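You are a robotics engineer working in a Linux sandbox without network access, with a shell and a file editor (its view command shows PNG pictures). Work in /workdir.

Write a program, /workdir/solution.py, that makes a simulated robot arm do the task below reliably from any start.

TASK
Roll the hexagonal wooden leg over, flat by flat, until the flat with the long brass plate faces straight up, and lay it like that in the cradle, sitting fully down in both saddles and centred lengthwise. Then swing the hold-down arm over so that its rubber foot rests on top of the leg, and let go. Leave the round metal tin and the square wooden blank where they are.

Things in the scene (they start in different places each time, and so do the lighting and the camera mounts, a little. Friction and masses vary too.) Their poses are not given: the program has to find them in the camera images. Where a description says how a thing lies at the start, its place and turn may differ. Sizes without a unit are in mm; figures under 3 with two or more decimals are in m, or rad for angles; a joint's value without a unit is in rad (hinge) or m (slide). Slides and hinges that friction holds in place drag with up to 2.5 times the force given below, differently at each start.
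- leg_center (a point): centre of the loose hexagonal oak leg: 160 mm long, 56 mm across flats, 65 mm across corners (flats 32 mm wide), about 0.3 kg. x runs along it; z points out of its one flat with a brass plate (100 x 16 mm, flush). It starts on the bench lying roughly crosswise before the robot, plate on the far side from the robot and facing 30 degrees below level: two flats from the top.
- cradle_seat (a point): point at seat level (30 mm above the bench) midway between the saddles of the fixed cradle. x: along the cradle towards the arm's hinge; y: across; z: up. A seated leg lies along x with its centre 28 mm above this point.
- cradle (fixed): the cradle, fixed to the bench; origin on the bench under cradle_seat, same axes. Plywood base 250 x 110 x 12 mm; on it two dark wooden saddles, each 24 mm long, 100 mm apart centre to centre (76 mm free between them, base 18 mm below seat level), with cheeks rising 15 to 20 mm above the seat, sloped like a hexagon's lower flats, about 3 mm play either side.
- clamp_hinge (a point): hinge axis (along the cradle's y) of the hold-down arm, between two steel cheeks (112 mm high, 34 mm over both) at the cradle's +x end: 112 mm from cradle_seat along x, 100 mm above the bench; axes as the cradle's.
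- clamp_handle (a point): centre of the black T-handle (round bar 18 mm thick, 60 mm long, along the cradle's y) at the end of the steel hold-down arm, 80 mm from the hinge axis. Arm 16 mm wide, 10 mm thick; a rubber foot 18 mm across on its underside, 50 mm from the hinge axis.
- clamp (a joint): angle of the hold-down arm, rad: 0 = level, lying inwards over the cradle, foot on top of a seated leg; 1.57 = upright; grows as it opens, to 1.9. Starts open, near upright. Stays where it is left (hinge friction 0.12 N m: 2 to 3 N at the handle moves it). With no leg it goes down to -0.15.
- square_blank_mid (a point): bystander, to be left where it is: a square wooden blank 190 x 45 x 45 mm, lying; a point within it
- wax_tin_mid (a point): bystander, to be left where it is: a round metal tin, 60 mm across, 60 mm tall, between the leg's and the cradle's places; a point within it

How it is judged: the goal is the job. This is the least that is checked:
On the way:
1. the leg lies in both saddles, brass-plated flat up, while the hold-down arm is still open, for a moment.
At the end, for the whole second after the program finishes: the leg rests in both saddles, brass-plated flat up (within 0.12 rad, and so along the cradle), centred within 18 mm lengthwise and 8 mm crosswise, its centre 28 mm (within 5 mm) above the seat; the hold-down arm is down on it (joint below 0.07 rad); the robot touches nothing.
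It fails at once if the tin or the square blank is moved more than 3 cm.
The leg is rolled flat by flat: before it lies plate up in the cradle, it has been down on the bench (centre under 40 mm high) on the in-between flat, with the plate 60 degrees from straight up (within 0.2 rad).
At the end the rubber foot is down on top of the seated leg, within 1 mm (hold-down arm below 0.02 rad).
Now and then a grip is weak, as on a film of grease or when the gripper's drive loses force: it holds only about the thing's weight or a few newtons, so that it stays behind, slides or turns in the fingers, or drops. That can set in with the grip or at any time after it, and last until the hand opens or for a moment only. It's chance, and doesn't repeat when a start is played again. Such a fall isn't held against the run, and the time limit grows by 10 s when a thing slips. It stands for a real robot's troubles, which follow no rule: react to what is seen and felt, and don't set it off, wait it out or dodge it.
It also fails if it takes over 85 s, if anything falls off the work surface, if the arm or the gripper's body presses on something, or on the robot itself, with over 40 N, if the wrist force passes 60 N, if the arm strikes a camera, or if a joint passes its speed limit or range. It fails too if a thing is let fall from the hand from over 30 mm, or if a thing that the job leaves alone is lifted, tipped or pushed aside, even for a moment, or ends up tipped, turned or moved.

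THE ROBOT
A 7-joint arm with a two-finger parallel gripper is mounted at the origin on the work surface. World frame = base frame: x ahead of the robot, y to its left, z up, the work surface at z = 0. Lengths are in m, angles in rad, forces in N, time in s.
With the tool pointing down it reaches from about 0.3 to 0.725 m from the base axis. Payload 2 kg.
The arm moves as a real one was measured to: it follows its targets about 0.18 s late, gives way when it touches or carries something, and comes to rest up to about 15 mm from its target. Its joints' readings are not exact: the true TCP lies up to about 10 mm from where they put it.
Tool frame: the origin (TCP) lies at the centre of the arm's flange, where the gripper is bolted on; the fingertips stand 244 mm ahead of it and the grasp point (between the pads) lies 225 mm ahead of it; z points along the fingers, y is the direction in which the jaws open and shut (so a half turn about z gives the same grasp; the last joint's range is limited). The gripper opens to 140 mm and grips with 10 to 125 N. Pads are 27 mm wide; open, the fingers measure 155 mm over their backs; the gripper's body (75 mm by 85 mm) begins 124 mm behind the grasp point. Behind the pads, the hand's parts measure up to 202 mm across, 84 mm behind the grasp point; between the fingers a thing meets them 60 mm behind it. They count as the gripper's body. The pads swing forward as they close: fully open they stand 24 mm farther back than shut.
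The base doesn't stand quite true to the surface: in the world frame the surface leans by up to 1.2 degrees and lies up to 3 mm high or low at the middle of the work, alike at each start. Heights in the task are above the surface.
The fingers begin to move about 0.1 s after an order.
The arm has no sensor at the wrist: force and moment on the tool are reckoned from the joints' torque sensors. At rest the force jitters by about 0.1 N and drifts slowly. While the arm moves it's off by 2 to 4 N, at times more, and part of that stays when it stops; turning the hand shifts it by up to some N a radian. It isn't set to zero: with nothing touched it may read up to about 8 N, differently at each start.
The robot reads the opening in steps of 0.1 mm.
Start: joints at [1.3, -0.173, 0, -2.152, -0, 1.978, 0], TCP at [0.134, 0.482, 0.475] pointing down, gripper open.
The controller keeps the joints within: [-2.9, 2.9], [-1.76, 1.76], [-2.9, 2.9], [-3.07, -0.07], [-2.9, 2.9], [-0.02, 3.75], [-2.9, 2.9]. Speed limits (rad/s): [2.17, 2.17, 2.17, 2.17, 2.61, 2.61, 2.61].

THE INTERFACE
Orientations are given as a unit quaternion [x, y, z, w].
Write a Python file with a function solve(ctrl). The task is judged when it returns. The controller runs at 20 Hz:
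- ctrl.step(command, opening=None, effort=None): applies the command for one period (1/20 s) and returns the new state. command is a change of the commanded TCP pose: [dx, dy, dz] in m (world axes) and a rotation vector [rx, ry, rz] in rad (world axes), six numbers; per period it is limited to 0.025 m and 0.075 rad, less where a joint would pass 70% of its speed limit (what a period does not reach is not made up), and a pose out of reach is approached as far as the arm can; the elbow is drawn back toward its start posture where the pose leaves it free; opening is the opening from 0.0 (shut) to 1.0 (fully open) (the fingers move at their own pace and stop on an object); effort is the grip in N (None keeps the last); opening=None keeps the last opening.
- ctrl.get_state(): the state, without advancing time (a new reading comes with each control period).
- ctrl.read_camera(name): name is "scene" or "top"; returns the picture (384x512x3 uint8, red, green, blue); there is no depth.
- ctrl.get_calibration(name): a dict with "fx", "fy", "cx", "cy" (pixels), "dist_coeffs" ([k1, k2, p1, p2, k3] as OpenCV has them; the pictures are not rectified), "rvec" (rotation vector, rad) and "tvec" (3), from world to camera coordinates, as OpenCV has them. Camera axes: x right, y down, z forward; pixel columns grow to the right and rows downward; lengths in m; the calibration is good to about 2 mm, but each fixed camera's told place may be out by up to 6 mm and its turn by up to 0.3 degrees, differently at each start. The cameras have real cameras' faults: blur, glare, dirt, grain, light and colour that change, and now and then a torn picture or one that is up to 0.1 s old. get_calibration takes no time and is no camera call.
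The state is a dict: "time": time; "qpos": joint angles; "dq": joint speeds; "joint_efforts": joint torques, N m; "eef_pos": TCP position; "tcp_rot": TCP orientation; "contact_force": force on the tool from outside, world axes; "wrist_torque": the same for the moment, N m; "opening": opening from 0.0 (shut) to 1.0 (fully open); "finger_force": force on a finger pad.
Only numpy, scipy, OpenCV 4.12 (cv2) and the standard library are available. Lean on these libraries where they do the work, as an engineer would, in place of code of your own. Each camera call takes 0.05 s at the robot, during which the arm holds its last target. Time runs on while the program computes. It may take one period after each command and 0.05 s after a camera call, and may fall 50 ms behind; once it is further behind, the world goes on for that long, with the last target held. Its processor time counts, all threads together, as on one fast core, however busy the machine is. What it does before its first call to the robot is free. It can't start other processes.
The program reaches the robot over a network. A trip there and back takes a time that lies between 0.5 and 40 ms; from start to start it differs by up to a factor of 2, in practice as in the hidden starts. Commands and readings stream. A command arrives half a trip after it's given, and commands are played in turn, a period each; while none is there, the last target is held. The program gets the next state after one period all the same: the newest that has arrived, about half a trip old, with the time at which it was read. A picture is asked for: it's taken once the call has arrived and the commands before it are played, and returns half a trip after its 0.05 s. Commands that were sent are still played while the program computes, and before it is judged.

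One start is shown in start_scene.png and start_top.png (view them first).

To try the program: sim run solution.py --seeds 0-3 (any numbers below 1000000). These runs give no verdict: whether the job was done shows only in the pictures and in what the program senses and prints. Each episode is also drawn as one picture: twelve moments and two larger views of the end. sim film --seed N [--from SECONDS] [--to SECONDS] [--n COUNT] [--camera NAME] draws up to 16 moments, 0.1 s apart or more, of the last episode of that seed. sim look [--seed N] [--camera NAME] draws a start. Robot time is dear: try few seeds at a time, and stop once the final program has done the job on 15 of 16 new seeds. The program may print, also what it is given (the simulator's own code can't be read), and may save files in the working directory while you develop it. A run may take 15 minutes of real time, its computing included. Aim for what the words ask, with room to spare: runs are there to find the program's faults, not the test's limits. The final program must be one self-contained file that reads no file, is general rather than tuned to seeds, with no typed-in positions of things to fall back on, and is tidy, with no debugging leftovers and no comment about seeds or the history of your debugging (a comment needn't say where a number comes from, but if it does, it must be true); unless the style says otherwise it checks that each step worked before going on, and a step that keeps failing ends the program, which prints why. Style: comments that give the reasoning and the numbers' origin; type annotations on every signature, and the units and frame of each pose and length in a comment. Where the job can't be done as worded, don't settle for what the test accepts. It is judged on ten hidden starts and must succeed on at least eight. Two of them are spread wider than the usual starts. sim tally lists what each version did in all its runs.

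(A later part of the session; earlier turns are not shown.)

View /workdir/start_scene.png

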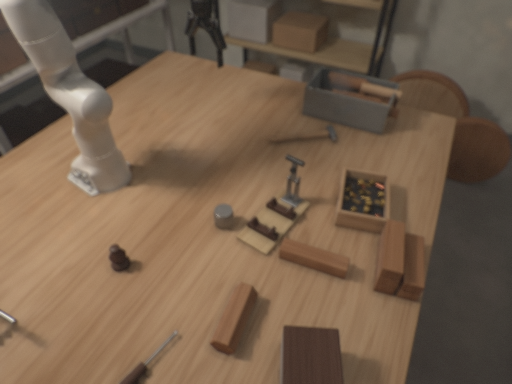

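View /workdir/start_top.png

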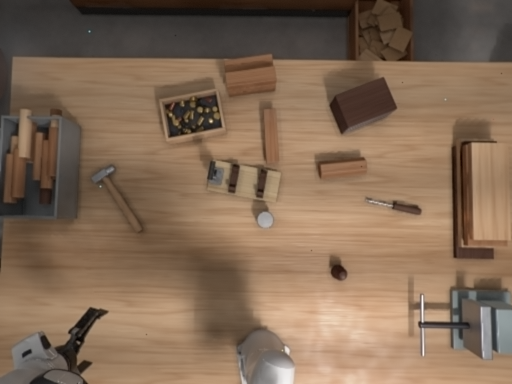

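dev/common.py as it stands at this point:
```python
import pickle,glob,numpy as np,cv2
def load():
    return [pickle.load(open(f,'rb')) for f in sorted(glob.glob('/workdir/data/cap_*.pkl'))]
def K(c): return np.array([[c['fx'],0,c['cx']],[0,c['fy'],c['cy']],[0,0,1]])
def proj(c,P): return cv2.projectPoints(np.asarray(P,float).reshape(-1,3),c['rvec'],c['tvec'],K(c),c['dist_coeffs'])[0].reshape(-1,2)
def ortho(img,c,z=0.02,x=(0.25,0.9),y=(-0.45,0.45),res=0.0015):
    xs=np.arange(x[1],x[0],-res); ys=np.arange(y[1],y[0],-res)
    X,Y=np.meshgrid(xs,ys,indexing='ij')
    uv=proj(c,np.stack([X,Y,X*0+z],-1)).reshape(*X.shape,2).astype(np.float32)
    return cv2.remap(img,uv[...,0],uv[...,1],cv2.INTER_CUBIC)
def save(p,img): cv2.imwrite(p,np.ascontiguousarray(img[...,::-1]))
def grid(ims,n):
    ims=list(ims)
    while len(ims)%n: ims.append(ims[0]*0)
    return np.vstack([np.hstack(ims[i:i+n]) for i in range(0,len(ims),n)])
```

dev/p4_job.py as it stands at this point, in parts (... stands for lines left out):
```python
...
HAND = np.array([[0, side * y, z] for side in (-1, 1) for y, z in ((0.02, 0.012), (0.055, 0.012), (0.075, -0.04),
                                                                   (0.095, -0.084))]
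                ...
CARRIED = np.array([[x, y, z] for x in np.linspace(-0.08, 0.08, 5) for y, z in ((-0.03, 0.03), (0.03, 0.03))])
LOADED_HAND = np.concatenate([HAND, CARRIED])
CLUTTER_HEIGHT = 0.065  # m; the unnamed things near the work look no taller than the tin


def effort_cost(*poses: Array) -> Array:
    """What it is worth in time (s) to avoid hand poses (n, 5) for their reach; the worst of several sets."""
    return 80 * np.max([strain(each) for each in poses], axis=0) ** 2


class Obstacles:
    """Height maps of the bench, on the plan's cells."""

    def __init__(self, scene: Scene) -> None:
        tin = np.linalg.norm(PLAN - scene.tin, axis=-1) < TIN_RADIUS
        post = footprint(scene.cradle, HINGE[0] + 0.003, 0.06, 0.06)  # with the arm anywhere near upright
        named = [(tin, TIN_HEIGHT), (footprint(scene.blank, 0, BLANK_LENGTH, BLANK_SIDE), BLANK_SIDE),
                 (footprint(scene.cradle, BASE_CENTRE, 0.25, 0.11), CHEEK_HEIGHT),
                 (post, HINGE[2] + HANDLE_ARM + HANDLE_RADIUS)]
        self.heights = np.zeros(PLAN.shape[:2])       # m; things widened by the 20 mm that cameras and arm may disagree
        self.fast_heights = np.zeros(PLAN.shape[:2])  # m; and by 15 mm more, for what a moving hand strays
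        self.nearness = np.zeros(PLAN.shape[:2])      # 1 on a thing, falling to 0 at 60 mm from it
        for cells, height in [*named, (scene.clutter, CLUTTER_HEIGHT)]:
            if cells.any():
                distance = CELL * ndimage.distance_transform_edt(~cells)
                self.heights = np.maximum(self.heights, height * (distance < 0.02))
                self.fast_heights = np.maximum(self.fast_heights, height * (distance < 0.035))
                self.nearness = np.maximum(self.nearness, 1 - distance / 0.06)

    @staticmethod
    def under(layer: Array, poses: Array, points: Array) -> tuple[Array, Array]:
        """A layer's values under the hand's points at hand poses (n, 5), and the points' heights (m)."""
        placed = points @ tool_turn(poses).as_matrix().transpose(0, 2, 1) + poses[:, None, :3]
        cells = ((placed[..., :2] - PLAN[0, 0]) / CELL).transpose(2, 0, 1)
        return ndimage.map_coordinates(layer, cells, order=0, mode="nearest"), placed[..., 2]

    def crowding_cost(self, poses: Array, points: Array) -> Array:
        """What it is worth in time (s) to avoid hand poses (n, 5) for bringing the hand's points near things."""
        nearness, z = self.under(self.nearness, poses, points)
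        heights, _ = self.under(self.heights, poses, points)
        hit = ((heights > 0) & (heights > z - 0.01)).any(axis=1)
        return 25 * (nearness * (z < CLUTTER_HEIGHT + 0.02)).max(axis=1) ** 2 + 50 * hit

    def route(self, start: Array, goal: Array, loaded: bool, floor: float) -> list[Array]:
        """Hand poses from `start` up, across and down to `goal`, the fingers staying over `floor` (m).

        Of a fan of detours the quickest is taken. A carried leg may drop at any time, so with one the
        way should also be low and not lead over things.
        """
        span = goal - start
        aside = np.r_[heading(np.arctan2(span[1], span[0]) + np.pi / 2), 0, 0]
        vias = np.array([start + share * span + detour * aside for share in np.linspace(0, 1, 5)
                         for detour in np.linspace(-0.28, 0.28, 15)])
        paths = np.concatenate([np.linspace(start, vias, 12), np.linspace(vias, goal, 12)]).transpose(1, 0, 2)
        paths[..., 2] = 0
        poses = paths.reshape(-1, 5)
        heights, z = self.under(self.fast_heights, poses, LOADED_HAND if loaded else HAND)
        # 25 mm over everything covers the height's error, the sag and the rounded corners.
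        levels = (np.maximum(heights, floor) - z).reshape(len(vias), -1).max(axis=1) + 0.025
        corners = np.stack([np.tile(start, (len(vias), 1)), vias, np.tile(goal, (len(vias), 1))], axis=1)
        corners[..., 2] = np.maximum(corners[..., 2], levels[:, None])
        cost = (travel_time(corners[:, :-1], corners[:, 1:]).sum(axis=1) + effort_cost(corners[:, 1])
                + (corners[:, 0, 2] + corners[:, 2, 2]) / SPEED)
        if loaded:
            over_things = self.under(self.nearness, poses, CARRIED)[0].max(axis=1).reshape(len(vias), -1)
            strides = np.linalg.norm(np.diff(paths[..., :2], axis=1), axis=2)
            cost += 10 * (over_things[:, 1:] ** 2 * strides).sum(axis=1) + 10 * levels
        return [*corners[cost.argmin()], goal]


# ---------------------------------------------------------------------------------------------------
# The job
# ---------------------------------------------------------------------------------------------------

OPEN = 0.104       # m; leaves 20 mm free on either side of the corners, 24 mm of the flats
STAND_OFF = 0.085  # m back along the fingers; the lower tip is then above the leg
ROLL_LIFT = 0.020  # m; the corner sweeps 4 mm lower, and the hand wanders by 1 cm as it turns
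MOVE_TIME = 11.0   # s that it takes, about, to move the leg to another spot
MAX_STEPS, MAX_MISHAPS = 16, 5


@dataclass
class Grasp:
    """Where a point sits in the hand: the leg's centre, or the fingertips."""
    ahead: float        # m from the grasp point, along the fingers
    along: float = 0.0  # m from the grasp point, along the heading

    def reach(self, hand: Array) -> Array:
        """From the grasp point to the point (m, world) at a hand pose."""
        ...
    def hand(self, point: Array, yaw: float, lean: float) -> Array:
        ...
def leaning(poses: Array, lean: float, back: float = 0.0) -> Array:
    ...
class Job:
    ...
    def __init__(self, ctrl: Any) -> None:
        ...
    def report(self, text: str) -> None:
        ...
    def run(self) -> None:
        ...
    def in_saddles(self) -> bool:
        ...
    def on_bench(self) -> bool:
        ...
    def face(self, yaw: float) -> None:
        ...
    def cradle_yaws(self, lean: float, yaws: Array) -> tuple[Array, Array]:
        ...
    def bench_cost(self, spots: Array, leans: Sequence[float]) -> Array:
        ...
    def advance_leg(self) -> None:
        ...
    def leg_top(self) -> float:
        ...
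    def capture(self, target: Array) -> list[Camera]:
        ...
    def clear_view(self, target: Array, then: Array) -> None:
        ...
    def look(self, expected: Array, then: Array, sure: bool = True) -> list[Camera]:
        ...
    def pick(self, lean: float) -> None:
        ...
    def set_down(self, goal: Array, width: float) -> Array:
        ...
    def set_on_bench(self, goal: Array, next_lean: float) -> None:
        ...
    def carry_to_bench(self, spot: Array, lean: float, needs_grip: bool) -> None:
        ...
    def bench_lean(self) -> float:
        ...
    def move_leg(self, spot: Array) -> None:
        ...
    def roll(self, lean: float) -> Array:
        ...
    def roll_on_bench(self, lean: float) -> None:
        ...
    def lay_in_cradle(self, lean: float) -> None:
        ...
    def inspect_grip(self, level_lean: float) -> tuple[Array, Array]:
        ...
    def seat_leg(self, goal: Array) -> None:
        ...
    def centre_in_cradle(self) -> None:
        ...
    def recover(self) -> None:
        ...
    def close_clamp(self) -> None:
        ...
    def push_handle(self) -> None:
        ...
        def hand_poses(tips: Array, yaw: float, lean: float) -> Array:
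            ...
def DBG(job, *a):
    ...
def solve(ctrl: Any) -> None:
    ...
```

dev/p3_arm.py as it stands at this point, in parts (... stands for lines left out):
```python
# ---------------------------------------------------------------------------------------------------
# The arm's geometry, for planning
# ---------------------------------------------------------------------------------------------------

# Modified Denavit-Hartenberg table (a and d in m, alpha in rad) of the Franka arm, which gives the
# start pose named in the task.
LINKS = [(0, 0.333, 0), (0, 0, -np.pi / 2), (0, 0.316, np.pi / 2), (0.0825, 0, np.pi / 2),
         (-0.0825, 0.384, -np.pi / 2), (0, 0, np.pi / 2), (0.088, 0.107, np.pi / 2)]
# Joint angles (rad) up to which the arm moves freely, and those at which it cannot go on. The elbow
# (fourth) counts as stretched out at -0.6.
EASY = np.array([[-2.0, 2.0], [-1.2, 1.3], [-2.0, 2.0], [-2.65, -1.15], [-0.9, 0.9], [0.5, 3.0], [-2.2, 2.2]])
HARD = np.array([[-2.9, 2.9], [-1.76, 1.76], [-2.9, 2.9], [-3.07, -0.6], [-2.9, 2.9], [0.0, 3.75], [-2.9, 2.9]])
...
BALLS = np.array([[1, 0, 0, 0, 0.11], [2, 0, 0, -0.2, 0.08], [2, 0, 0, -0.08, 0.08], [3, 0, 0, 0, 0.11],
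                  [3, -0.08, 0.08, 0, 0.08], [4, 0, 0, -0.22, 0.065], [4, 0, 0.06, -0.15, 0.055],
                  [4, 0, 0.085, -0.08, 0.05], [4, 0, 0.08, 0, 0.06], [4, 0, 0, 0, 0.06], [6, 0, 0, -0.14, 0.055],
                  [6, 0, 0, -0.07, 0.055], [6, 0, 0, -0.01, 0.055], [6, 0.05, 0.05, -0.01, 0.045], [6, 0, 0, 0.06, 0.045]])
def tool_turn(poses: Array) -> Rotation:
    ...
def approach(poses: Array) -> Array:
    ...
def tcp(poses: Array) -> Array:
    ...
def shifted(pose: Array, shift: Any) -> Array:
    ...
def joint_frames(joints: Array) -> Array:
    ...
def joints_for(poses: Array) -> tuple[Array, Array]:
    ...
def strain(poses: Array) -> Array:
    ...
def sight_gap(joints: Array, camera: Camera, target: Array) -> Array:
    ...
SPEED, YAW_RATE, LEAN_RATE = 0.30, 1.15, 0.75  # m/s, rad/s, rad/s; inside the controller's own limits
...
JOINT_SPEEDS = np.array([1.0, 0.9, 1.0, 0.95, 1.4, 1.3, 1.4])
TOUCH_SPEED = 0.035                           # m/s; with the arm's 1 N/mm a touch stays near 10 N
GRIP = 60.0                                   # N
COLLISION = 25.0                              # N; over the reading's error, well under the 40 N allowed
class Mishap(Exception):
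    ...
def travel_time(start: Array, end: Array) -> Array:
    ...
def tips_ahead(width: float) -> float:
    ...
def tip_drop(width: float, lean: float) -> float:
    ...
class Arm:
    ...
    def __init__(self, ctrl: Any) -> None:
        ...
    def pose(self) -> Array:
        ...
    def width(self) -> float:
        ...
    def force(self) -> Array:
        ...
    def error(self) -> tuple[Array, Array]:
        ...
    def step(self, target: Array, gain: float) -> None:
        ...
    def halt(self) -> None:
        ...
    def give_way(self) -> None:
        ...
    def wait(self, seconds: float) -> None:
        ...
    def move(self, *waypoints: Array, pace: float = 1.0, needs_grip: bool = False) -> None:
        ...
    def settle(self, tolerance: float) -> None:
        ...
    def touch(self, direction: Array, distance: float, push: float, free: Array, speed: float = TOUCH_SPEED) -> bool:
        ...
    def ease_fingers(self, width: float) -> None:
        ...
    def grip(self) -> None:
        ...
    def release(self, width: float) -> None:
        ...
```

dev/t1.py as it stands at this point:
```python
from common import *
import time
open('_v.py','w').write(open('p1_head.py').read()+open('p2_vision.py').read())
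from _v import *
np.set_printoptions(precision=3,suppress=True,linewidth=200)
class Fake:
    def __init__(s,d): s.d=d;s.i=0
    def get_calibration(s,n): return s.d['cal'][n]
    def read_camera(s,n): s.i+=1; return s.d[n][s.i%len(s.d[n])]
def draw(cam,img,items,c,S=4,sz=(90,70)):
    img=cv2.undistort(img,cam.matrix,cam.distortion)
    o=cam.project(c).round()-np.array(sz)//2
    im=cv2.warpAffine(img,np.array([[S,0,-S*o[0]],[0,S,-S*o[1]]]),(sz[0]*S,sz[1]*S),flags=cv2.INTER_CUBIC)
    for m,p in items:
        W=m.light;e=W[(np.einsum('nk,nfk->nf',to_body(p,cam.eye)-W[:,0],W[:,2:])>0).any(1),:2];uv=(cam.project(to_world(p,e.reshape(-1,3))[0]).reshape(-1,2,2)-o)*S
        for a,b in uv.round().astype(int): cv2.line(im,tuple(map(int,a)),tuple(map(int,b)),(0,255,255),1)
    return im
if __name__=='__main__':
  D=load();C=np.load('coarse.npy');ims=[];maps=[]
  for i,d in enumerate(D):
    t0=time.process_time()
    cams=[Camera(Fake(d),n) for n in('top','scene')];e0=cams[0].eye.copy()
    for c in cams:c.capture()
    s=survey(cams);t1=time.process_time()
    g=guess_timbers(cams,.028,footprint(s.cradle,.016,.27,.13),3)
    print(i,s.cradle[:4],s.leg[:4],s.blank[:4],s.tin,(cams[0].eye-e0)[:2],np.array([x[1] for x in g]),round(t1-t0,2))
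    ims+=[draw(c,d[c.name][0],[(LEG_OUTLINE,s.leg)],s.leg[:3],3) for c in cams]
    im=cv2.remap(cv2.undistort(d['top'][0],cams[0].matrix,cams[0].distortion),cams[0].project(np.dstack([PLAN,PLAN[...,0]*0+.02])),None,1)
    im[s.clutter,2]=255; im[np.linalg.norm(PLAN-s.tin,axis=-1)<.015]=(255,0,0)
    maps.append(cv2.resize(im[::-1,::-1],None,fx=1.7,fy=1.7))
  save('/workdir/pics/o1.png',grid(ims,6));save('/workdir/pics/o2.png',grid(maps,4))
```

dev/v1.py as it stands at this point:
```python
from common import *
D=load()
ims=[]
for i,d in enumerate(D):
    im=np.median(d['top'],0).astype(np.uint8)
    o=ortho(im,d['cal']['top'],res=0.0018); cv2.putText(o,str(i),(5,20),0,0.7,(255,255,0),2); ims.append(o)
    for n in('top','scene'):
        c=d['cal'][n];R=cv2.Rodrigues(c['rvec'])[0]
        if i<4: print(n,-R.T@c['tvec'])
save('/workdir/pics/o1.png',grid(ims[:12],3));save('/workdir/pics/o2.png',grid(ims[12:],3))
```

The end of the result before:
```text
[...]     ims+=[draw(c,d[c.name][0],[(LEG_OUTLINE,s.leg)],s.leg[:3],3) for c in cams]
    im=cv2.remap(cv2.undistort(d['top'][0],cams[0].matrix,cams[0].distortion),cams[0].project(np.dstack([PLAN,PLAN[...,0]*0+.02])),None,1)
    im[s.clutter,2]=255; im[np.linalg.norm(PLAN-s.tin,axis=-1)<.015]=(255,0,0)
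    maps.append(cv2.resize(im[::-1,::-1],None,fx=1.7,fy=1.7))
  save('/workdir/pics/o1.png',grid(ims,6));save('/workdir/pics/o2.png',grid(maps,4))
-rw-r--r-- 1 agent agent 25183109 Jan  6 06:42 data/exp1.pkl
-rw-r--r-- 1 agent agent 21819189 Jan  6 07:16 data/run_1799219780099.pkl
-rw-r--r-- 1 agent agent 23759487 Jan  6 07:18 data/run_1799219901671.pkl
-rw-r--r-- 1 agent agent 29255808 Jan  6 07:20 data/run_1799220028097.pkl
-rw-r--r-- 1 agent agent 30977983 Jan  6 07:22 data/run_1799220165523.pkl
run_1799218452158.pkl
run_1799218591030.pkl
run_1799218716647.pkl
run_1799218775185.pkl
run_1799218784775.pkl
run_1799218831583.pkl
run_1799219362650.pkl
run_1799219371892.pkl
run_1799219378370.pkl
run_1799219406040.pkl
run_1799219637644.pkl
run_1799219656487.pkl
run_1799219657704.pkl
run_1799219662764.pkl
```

```bash
cd /workdir/dev; cp p4_job.py p4_job_v8.bak; python3 - <<'EOF'
s=open('p4_job.py').read()
a=s.index('class Obstacles:'); b=s.index('# ---------------------------------------------------------------------------------------------------\n# The job')
new='''class Obstacles:
    """Maps of the things on the bench, on the plan's cells."""

    def __init__(self, scene: Scene) -> None:
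        tin = np.linalg.norm(PLAN - scene.tin, axis=-1) < TIN_RADIUS
        blank = footprint(scene.blank, 0, BLANK_LENGTH, BLANK_SIDE)
        cradle = footprint(scene.cradle, BASE_CENTRE, 0.25, 0.11)
        post = footprint(scene.cradle, HINGE[0] + 0.003, 0.06, 0.06)  # with the arm anywhere near upright
        self.heights = np.zeros(PLAN.shape[:2])       # m; things widened by the 20 mm that cameras and arm may disagree
        self.fast_heights = np.zeros(PLAN.shape[:2])  # m; and by 15 mm more, for what a moving hand strays
        self.nearness = np.zeros(PLAN.shape[:2])      # 1 on a thing, falling to 0 at 60 mm from it
        for cells, height in ((tin, TIN_HEIGHT), (blank, BLANK_SIDE), (cradle, CHEEK_HEIGHT),
                              (post, HINGE[2] + HANDLE_ARM + HANDLE_RADIUS), (scene.clutter, CLUTTER_HEIGHT)):
            if cells.any():
                distance = CELL * ndimage.distance_transform_edt(~cells)
                self.heights = np.maximum(self.heights, height * (distance < 0.02))
                self.fast_heights = np.maximum(self.fast_heights, height * (distance < 0.035))
                self.nearness = np.maximum(self.nearness, 1 - distance / 0.06)
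        self.room = CELL * ndimage.distance_transform_edt(~(tin | blank))  # m to the nearest bystander

    @staticmethod
    def under(layer: Array, poses: Array, points: Array) -> tuple[Array, Array]:
        """A layer's values under the hand's points at hand poses (..., 5), and the points' heights (m)."""
        turns = tool_turn(poses.reshape(-1, 5)).as_matrix()
        placed = (turns.reshape(-1, 3) @ points.T).reshape(*poses.shape[:-1], 3, -1) + poses[..., :3, None]
        rows, columns = (((placed[..., k, :] - PLAN[0, 0, k]) / CELL + 0.5).astype(int).clip(0, layer.shape[k] - 1)
                         for k in (0, 1))
        return layer[rows, columns], placed[..., 2, :]

    def crowding_cost(self, poses: Array, points: Array) -> Array:
        """What it is worth in time (s) to avoid hand poses (n, 5) for bringing the hand's points near things."""
        nearness, z = self.under(self.nearness, poses, points)
        heights, _ = self.under(self.heights, poses, points)
        hit = ((heights > 0) & (heights > z - 0.01)).any(axis=1)
        return 25 * (nearness * (z < CLUTTER_HEIGHT + 0.02)).max(axis=1) ** 2 + 50 * hit

    def route(self, start: Array, goal: Array, loaded: bool, floor: float) -> list[Array]:
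        """Hand poses from `start` up, across and down to `goal`, the fingers staying over `floor` (m).

        Of a fan of ways with two bends the quickest is taken. A carried leg may drop at any time, so
        with one the way should also be low and wide of the tin and the blank.
        """
        span = goal - start
        aside = np.r_[heading(np.arctan2(span[1], span[0]) + np.pi / 2), 0, 0]
        detours = np.linspace(-0.24, 0.24, 9 if loaded else 5)
        firsts, seconds = ([start + share * span + detour * aside for share in shares for detour in detours]
                           for shares in ((0.1, 0.4), (0.6, 1.0)))
        corners = np.array([[start, first, second, goal] for first in firsts for second in seconds])
        if loaded:
            # Lined up early and held upright, the leg also fits through the gap next to the base.
            lined_up = corners.copy()
            lined_up[:, 1:3, 3:] = goal[3], 0
            corners = np.concatenate([corners, lined_up])

        # Each of the three stretches is 25 mm over everything, for the height's error, the sag and the rounded corners.
        poses = np.linspace(corners[:, :-1], corners[:, 1:], 8, axis=2)
        heights, z = self.under(self.fast_heights, poses, LOADED_HAND if loaded else HAND)
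        levels = (np.maximum(heights, floor) - z + poses[..., 2:3]).max(axis=(2, 3)) + 0.025
        corners[..., 2] = np.maximum(corners[..., 2], np.maximum(levels[:, [0, 0, 1, 2]], levels[:, [0, 1, 2, 2]]))

        times = travel_time(corners[:, :-1], corners[:, 1:])
        cost = times.sum(axis=1) + (corners[:, 0, 2] + corners[:, 3, 2]) / SPEED
        if loaded:
            # The higher the fall, the farther the leg bounces and rolls.
            room, fall = self.under(self.room, np.linspace(corners[:, :-1], corners[:, 1:], 8, axis=2), CARRIED)
            danger = np.exp(-(room / (0.03 + 0.6 * fall)) ** 2).max(axis=3) + 2 * fall.min(axis=3)
            cost += 8 * (times * danger.mean(axis=2)).sum(axis=1)
        best = corners[np.argsort(cost)[:len(cost) // 3]]
        cost = np.sort(cost)[:len(best)] + effort_cost(best[:, 1], best[:, 1:3].mean(axis=1), best[:, 2])
        return [*best[cost.argmin()], goal]


'''
open('p4_job.py','w').write(s[:a]+new+s[b:])
EOF
cat > t5.py <<'EOF'
from common import *
import time, t1
open('_all.py','w').write(''.join(open(f).read() for f in ('p1_head.py','p2_vision.py','p3_arm.py','p4_job.py')))
import _all as A
from _all import *
A.DBG=lambda *a:None
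np.set_printoptions(precision=2,suppress=True,linewidth=200)
class F(t1.Fake):
    def get_state(s): return dict(time=0,qpos=np.array([1.3,-.173,0,-2.152,0,1.978,0]),eef_pos=np.array([.134,.482,.475]),tcp_rot=tool_turn(np.array([0,0,0,1.3,0.])).as_quat(),contact_force=np.zeros(3))
class Stop(Exception): pass
maps=[]
for i,d in enumerate(load()):
    j=Job(F(d)); out={}
    def mv(spot): out['spot']=spot; 
    j.move_leg=mv; j.roll_on_bench=lambda l: out.update(spot=None)
    j.advance_leg(); routes=[]
    here=np.r_[j.leg[:2],.04,j.leg[3],0]; lean=-np.sign(j.flats)*LEAN
    t0=time.process_time(); j.obstacles.route(j.arm.target,shifted(here,.085*UP),False,.06); te=time.process_time()-t0
    if out['spot'] is not None:
        routes.append([here]+j.obstacles.route(here,shifted(out['spot'],.022*UP),True,.005)); here=out['spot']
    st=np.r_[here[:2],.055,here[3],lean]
    yaw=j.cradle_yaws(lean,st[3:4])[0][0]
    w=np.r_[j.seat+.045*UP-.04*heading(j.cradle[3]),yaw,lean]
    t0=time.process_time(); routes.append([st]+j.obstacles.route(st,w,True,.005)); tl=time.process_time()-t0
    print(i,round(te,3),round(tl,3),[(np.array(r)[:,2].max().round(2),travel_time(np.array(r)[:-1],np.array(r)[1:]).sum().round(1),strain(np.array(r)).max().round(2)) for r in routes])
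    c=j.cameras[0]
    im=cv2.remap(cv2.undistort(d['top'][0],c.matrix,c.distortion),c.project(np.dstack([PLAN,PLAN[...,0]*0+.02])),None,1)
    im=cv2.resize(im,None,fx=2,fy=2)
    for r in routes:
        r=np.array(r)
        for p in np.linspace(r[:-1],r[1:],6,axis=1).reshape(-1,5):
            e=[(p[:2]+s*.08*heading(p[3])[:2]-PLAN[0,0])/CELL*2 for s in(-1,1)]
            cv2.line(im,tuple(map(int,e[0][::-1])),tuple(map(int,e[1][::-1])),(0,255,0) if p[2]<.085 else (255,255,0) if p[2]<.14 else (255,0,0),1)
    maps.append(im[::-1,::-1][20:280,50:430].copy())
save('/workdir/pics/o2.png',grid(maps,4))
EOF
python3 t5.py | sed 's/np.float64//g'
```

View /workdir/pics/o2.png

```text
0 0.018 0.543 [((0.06), (1.3), (0.0)), ((0.13), (2.7), (0.0))]
1 0.019 0.588 [((0.12), (2.1), (0.28)), ((0.13), (1.3), (0.06))]
2 0.019 0.31 [((0.13), (3.6), (0.11))]
3 0.019 0.48 [((0.06), (0.5), (0.0)), ((0.13), (2.9), (0.0))]
4 0.018 0.335 [((0.06), (0.6), (0.0)), ((0.13), (2.1), (0.11))]
5 0.019 0.4 [((0.06), (0.8), (0.0)), ((0.13), (2.0), (0.0))]
6 0.02 0.427 [((0.06), (0.8), (0.0)), ((0.13), (1.4), (0.11))]
7 0.021 0.414 [((0.12), (1.8), (0.14)), ((0.13), (1.2), (0.0))]
8 0.019 0.365 [((0.06), (1.0), (0.0)), ((0.13), (3.5), (0.01))]
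9 0.019 0.366 [((0.06), (0.5), (0.0)), ((0.13), (1.6), (0.08))]
10 0.019 0.366 [((0.06), (0.8), (0.0)), ((0.13), (2.1), (0.0))]
11 0.018 0.352 [((0.06), (0.8), (0.0)), ((0.13), (3.1), (0.0))]
12 0.02 0.35 [((0.12), (2.6), (0.14)), ((0.13), (1.2), (0.01))]
13 0.019 0.352 [((0.12), (1.9), (0.0)), ((0.13), (1.1), (0.03))]
14 0.02 0.784 [((0.06), (0.3), (0.0)), ((0.13), (2.6), (0.09))]
15 0.023 0.397 [((0.06), (0.3), (0.0)), ((0.13), (1.8), (0.09))]
16 0.019 0.576 [((0.06), (1.4), (0.0)), ((0.13), (2.8), (0.0))]
17 0.02 0.353 [((0.06), (0.7), (0.0)), ((0.13), (3.1), (0.04))]
18 0.019 0.64 [((0.06), (1.3), (0.0)), ((0.13), (1.2), (0.0))]
19 0.019 0.573 [((0.06), (0.9), (0.14)), ((0.13), (1.9), (0.0))]
20 0.02 0.393 [((0.13), (3.8), (0.15))]
21 0.019 0.352 [((0.1), (0.6), (0.0)), ((0.13), (3.2), (0.11))]
22 0.019 0.351 [((0.06), (0.2), (0.0)), ((0.13), (2.7), (0.0))]
23 0.019 0.351 [((0.12), (1.7), (0.0)), ((0.13), (3.5), (0.0))]
```

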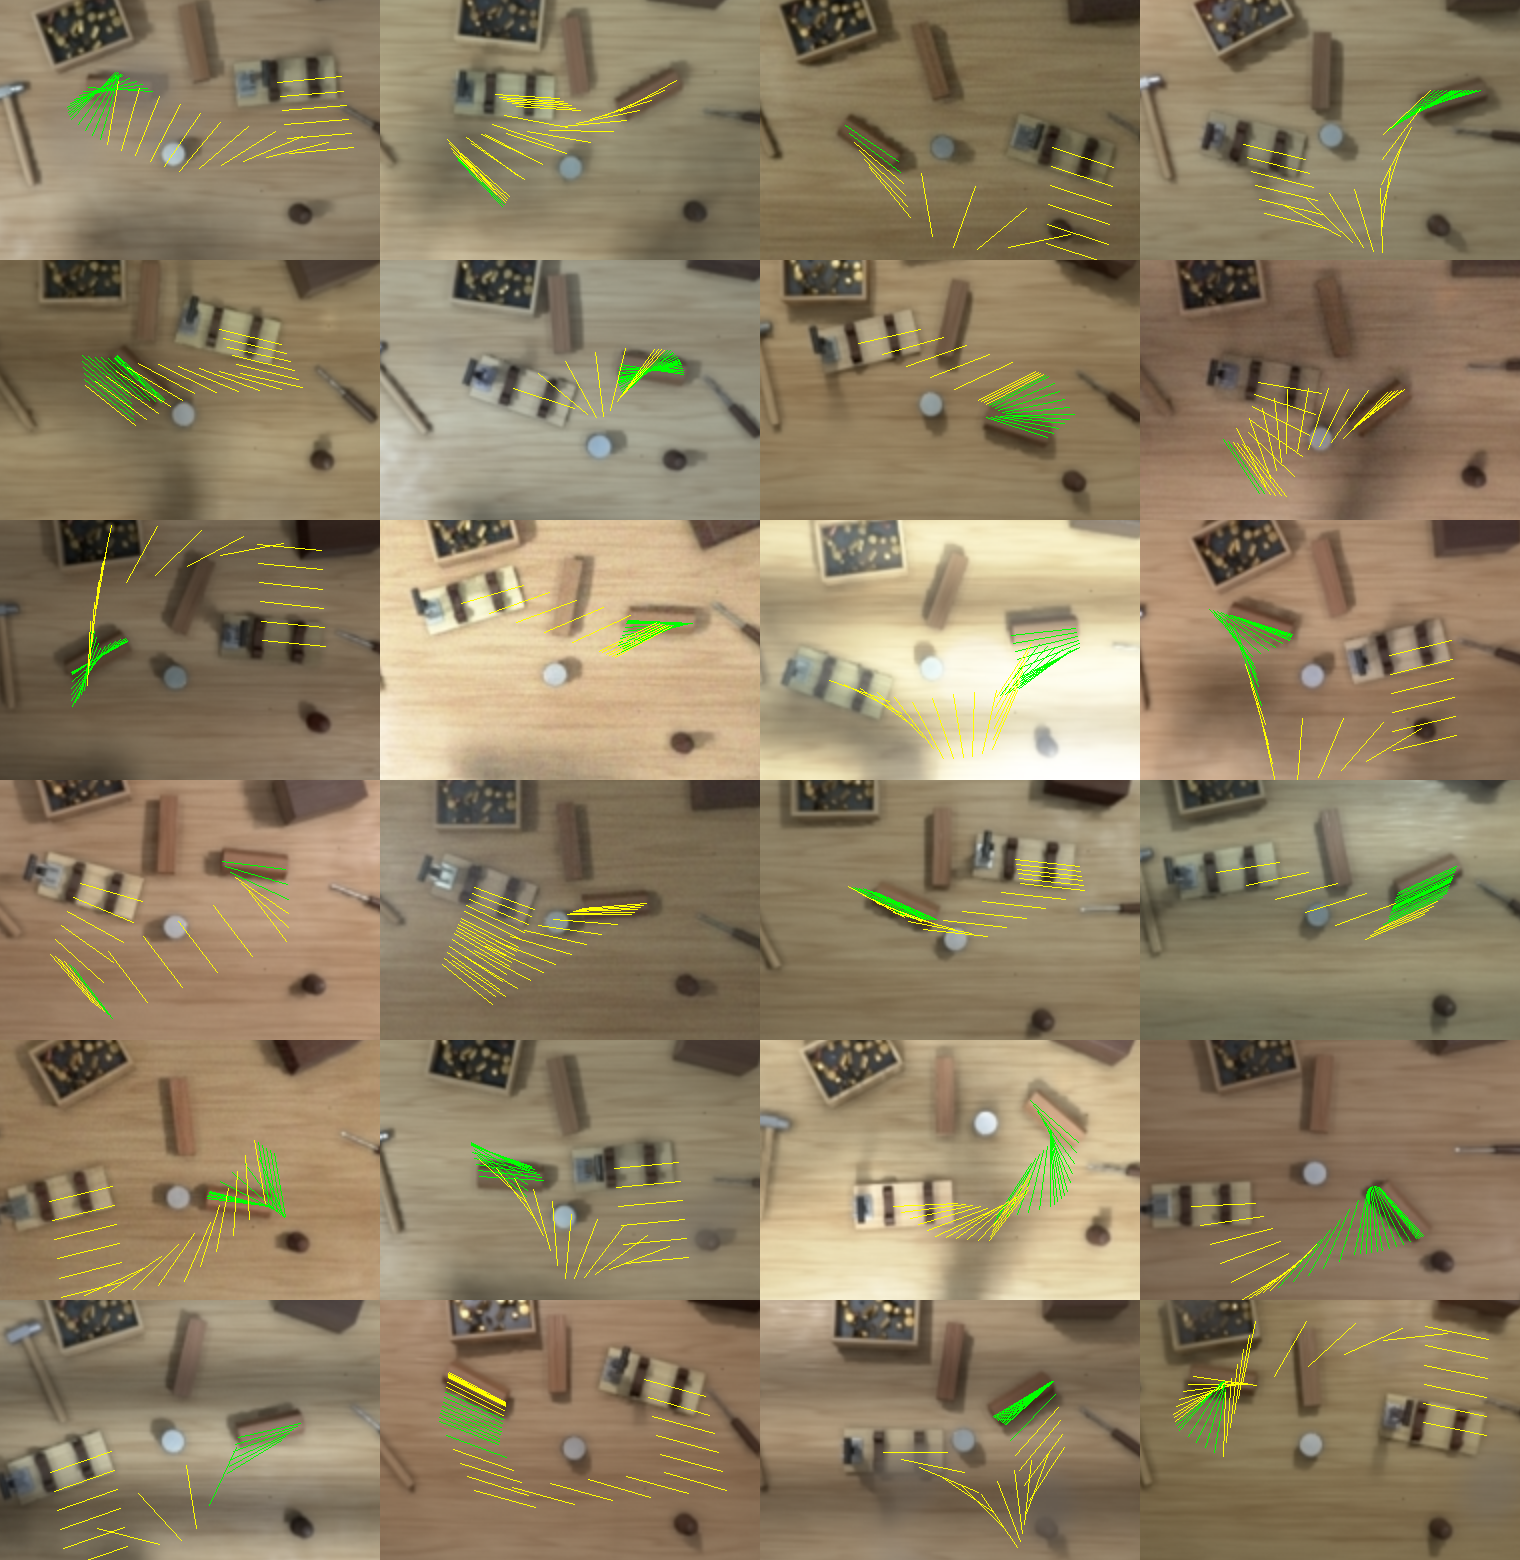

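```bash
cd /workdir/dev; python3 - <<'EOF'
s=open('p4_job.py').read()
s=s.replace('''        self.room = CELL * ndimage.distance_transform_edt(~(tin | blank))  # m to the nearest bystander
''','''        # A dropped leg must neither hit a thing that is to be left alone nor end up out of reach.
        others = scene.clutter & ~footprint(scene.cradle, BASE_CENTRE, 0.35, 0.21)  # the cradle with its shadow
        keep_off = tin | blank | others | (PLAN_RANGE < 0.17) | (PLAN_RANGE > 0.75)
        self.room = CELL * ndimage.distance_transform_edt(~keep_off)  # m
''')
s=s.replace("np.linspace(-0.24, 0.24, 9 if loaded else 5)","np.linspace(-0.2, 0.2, 9 if loaded else 5)")
s=s.replace("with one the way should also be low and wide of the tin and the blank.","with one the way should also be low and have room on either side.")
s=s.replace('''        turns = tool_turn(poses.reshape(-1, 5)).as_matrix()
        placed = (turns.reshape(-1, 3) @ points.T).reshape(*poses.shape[:-1], 3, -1) + poses[..., :3, None]
        rows, columns = (((placed[..., k, :] - PLAN[0, 0, k]) / CELL + 0.5).astype(int).clip(0, layer.shape[k] - 1)
                         for k in (0, 1))
        return layer[rows, columns], placed[..., 2, :]
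''','''        turns = np.float32(tool_turn(poses.reshape(-1, 5)).as_matrix())
        x, y, z = turns.transpose(1, 0, 2) @ np.float32(points.T) + np.float32(poses.reshape(-1, 5).T[:3, :, None])
        rows, columns = (x - np.float32(PLAN[0, 0, 0])) / CELL, (y - np.float32(PLAN[0, 0, 1])) / CELL
        values = cv2.remap(layer, columns, rows, cv2.INTER_NEAREST, borderMode=cv2.BORDER_REPLICATE)
        return values.reshape(*poses.shape[:-1], -1), z.reshape(*poses.shape[:-1], -1)
''')
open('p4_job.py','w').write(s)
EOF
python3 t5.py | sed 's/np.float64//g'; python3 - <<'EOF'
import sys; sys.path.insert(0,'/workdir/dev')
import time
from _all import *
p=np.random.rand(15000,5)
for f in (lambda:tool_turn(p),lambda:tool_turn(p).as_matrix(),lambda:strain(p[:648]*.3+[.3,0,0,0,0])):
    t=time.process_time();f();print(time.process_time()-t)
import scipy;print(scipy.__version__)
EOF
```

View /workdir/pics/o2.png

```text
0 0.019 0.266 [((0.06), (1.3), (0.0)), ((0.25), (2.5), (0.0))]
1 0.018 0.692 [((0.12), (2.0), (0.28)), ((0.13), (1.2), (0.1))]
2 0.02 0.298 [((0.25), (3.2), (0.29))]
3 0.02 0.305 [((0.06), (0.5), (0.0)), ((0.13), (2.2), (0.0))]
4 0.019 0.317 [((0.06), (0.6), (0.0)), ((0.13), (1.9), (0.11))]
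5 0.02 0.305 [((0.06), (0.8), (0.0)), ((0.13), (2.1), (0.0))]
6 0.019 0.715 [((0.06), (0.8), (0.0)), ((0.13), (1.5), (0.11))]
7 0.025 0.432 [((0.12), (1.8), (0.14)), ((0.13), (1.1), (0.0))]
8 0.019 0.303 [((0.06), (1.0), (0.0)), ((0.25), (2.6), (0.01))]
9 0.019 0.304 [((0.06), (0.5), (0.0)), ((0.13), (1.7), (0.08))]
10 0.02 0.304 [((0.06), (0.8), (0.0)), ((0.13), (1.9), (0.04))]
11 0.019 0.306 [((0.06), (0.8), (0.0)), ((0.25), (2.3), (0.1))]
12 0.02 0.319 [((0.12), (2.1), (0.14)), ((0.13), (1.2), (0.01))]
13 0.021 0.319 [((0.12), (1.9), (0.0)), ((0.13), (1.1), (0.03))]
14 0.02 0.321 [((0.06), (0.3), (0.0)), ((0.25), (2.5), (0.09))]
15 0.02 0.347 [((0.06), (0.3), (0.0)), ((0.13), (1.8), (0.09))]
16 0.02 0.303 [((0.06), (1.2), (0.0)), ((0.13), (1.8), (0.0))]
17 0.018 0.284 [((0.06), (0.7), (0.0)), ((0.25), (3.1), (0.26))]
18 0.018 0.288 [((0.06), (1.3), (0.0)), ((0.13), (1.2), (0.0))]
19 0.02 0.305 [((0.06), (0.9), (0.14)), ((0.13), (1.6), (0.0))]
20 0.02 0.263 [((0.13), (3.0), (0.15))]
21 0.019 0.305 [((0.1), (0.6), (0.0)), ((0.25), (2.5), (0.06))]
22 0.019 0.81 [((0.06), (0.2), (0.0)), ((0.13), (2.3), (0.0))]
23 0.019 0.319 [((0.12), (1.7), (0.0)), ((0.25), (2.8), (0.0))]
0.010819510000000143
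0.011181534999999965
0.035615991999999874
1.16.1
```

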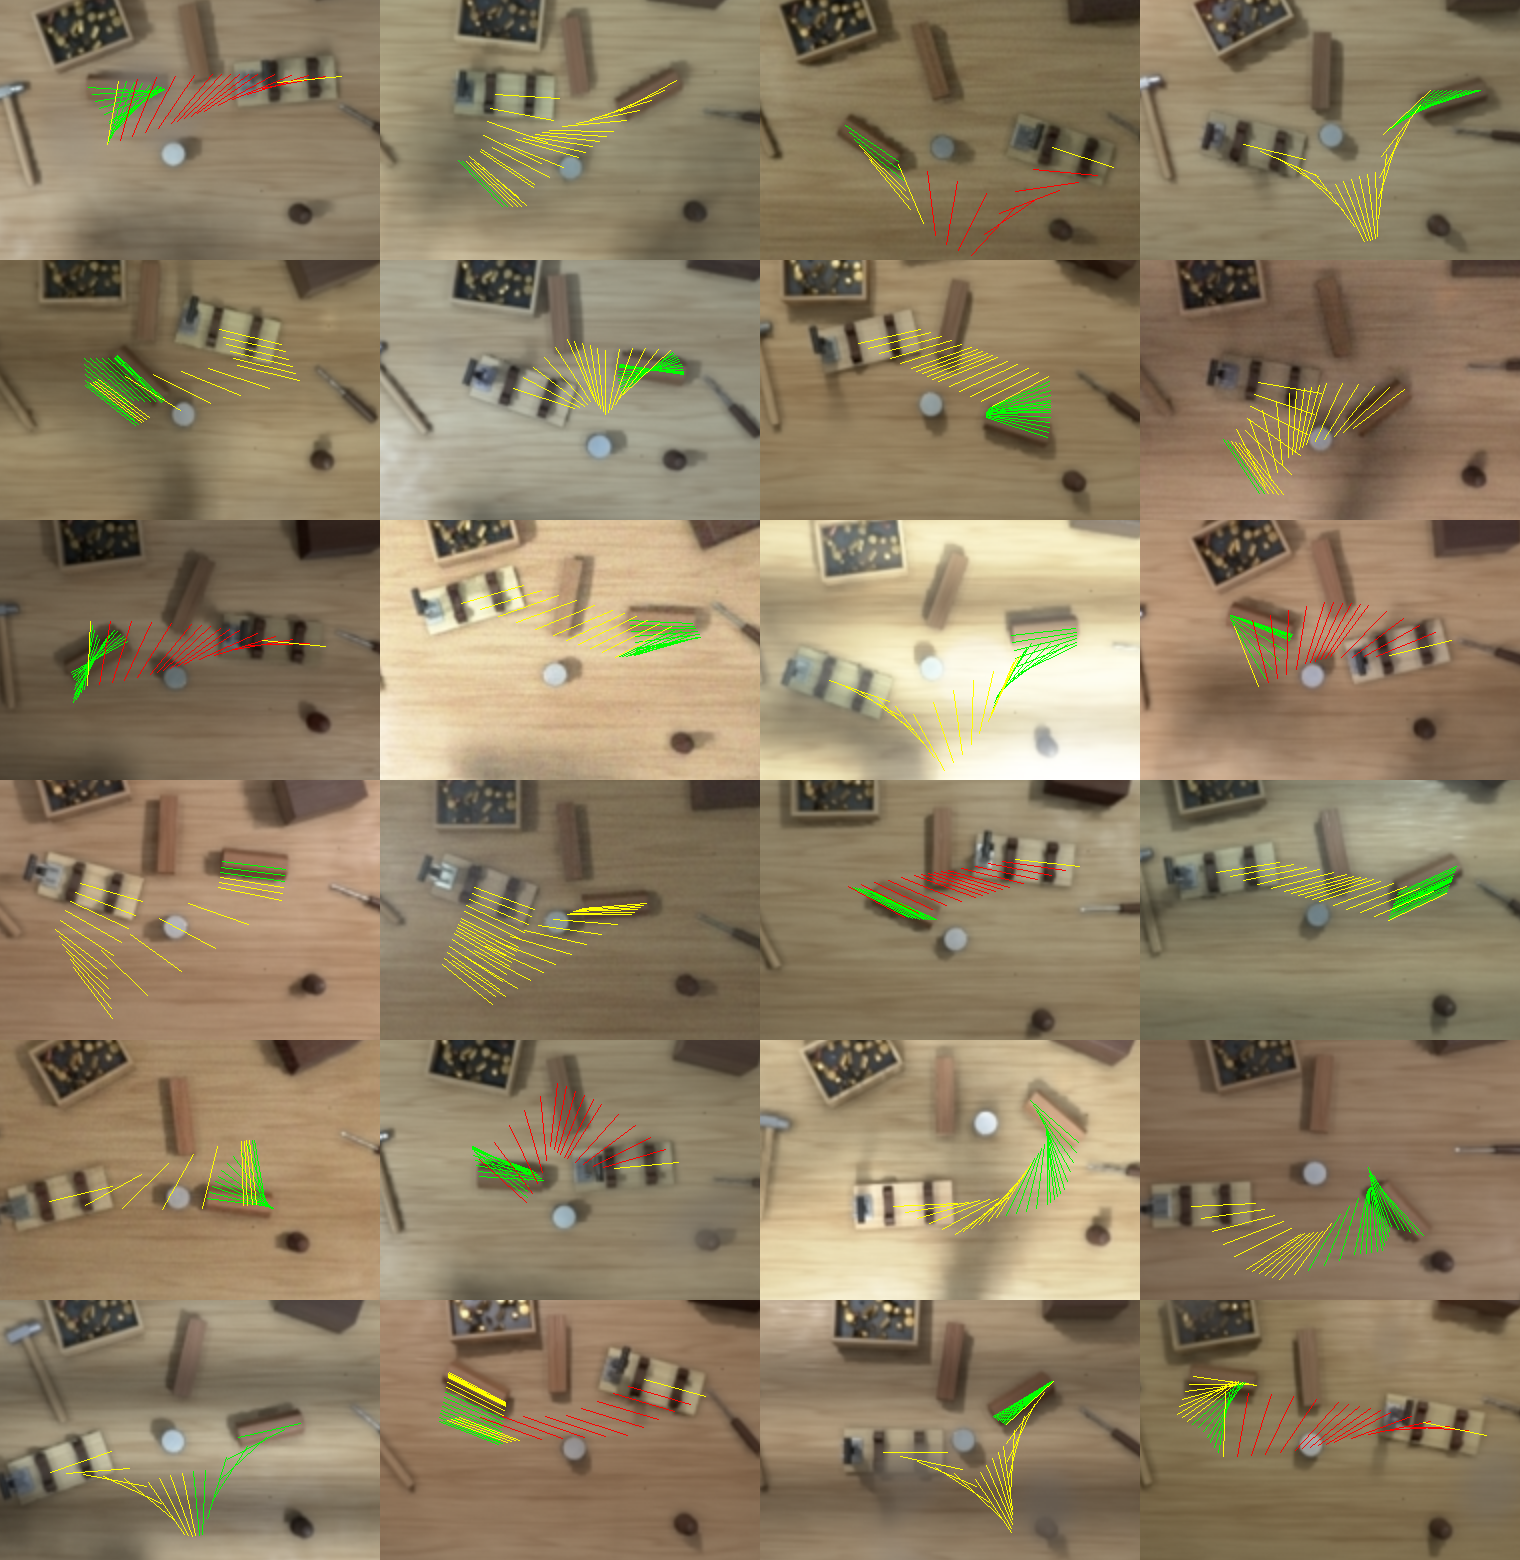

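```bash
cd /workdir/dev; python3 - <<'EOF'
s=open('p4_job.py').read()
a=s.index("        times = travel_time(corners[:, :-1], corners[:, 1:])"); b=s.index('# ---------------------------------------------------------------------------------------------------\n# The job')
s=s[:a]+'''        ways = np.insert(corners, [0, 4], [start, goal], axis=1)
        times = travel_time(ways[:, :-1], ways[:, 1:])
        if loaded:
            # The higher the fall, the farther the leg bounces and rolls.
            room, fall = self.under(self.room, np.linspace(ways[:, :-1], ways[:, 1:], 6, axis=2), CARRIED[::3])
            times *= 1 + (8 * np.exp(-(room / (0.03 + 0.6 * fall)) ** 2) + 30 * fall).max(axis=3).mean(axis=2)
        costs = times.sum(axis=1)
        best = np.argsort(costs)[:len(costs) // 3]  # only these are worth the sums for the reach
        costs = costs[best] + effort_cost(ways[best, 2], ways[best, 2:4].mean(axis=1), ways[best, 3])
        return list(ways[best[costs.argmin()], 1:])


'''+s[b:]
s=s.replace("CARRIED[::3])","CARRIED)")
s=s.replace("np.linspace(-0.2, 0.2, 9 if loaded else 5)","np.linspace(-0.22, 0.22, 9 if loaded else 5)")
open('p4_job.py','w').write(s)
EOF
python3 t5.py | sed 's/np.float64//g'
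```

View /workdir/pics/o2.png

```text
0 0.024 0.292 [((0.06), (1.3), (0.0)), ((0.13), (2.8), (0.0))]
1 0.025 0.715 [((0.12), (1.9), (0.28)), ((0.13), (1.2), (0.14))]
2 0.019 0.568 [((0.13), (3.2), (0.03))]
3 0.019 0.375 [((0.06), (0.5), (0.0)), ((0.13), (2.4), (0.0))]
4 0.024 0.334 [((0.06), (0.4), (0.0)), ((0.13), (2.0), (0.11))]
5 0.024 0.353 [((0.06), (0.8), (0.0)), ((0.13), (2.0), (0.0))]
6 0.02 0.321 [((0.06), (0.8), (0.0)), ((0.13), (1.4), (0.11))]
7 0.02 0.412 [((0.12), (1.8), (0.14)), ((0.13), (1.1), (0.0))]
8 0.018 0.303 [((0.06), (1.0), (0.0)), ((0.25), (2.6), (0.01))]
9 0.018 0.304 [((0.06), (0.6), (0.0)), ((0.13), (1.6), (0.08))]
10 0.019 0.305 [((0.06), (0.8), (0.0)), ((0.13), (1.8), (0.0))]
11 0.019 0.305 [((0.06), (0.8), (0.0)), ((0.13), (2.8), (0.0))]
12 0.019 0.304 [((0.12), (2.1), (0.14)), ((0.13), (1.1), (0.01))]
13 0.019 0.305 [((0.12), (1.9), (0.0)), ((0.13), (1.0), (0.03))]
14 0.019 0.304 [((0.06), (0.3), (0.0)), ((0.13), (2.6), (0.09))]
15 0.019 0.305 [((0.06), (0.3), (0.0)), ((0.13), (1.8), (0.09))]
16 0.019 0.317 [((0.06), (1.2), (0.0)), ((0.13), (1.8), (0.0))]
17 0.019 0.305 [((0.06), (0.7), (0.0)), ((0.13), (3.1), (0.0))]
18 0.019 0.501 [((0.06), (1.3), (0.0)), ((0.13), (1.1), (0.0))]
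19 0.019 0.319 [((0.06), (0.9), (0.14)), ((0.13), (1.6), (0.0))]
20 0.019 0.27 [((0.13), (3.0), (0.19))]
21 0.019 0.308 [((0.1), (0.6), (0.0)), ((0.13), (3.1), (0.06))]
22 0.019 0.317 [((0.06), (0.2), (0.0)), ((0.13), (2.3), (0.0))]
23 0.019 0.337 [((0.12), (1.7), (0.0)), ((0.13), (4.1), (0.23))]
```

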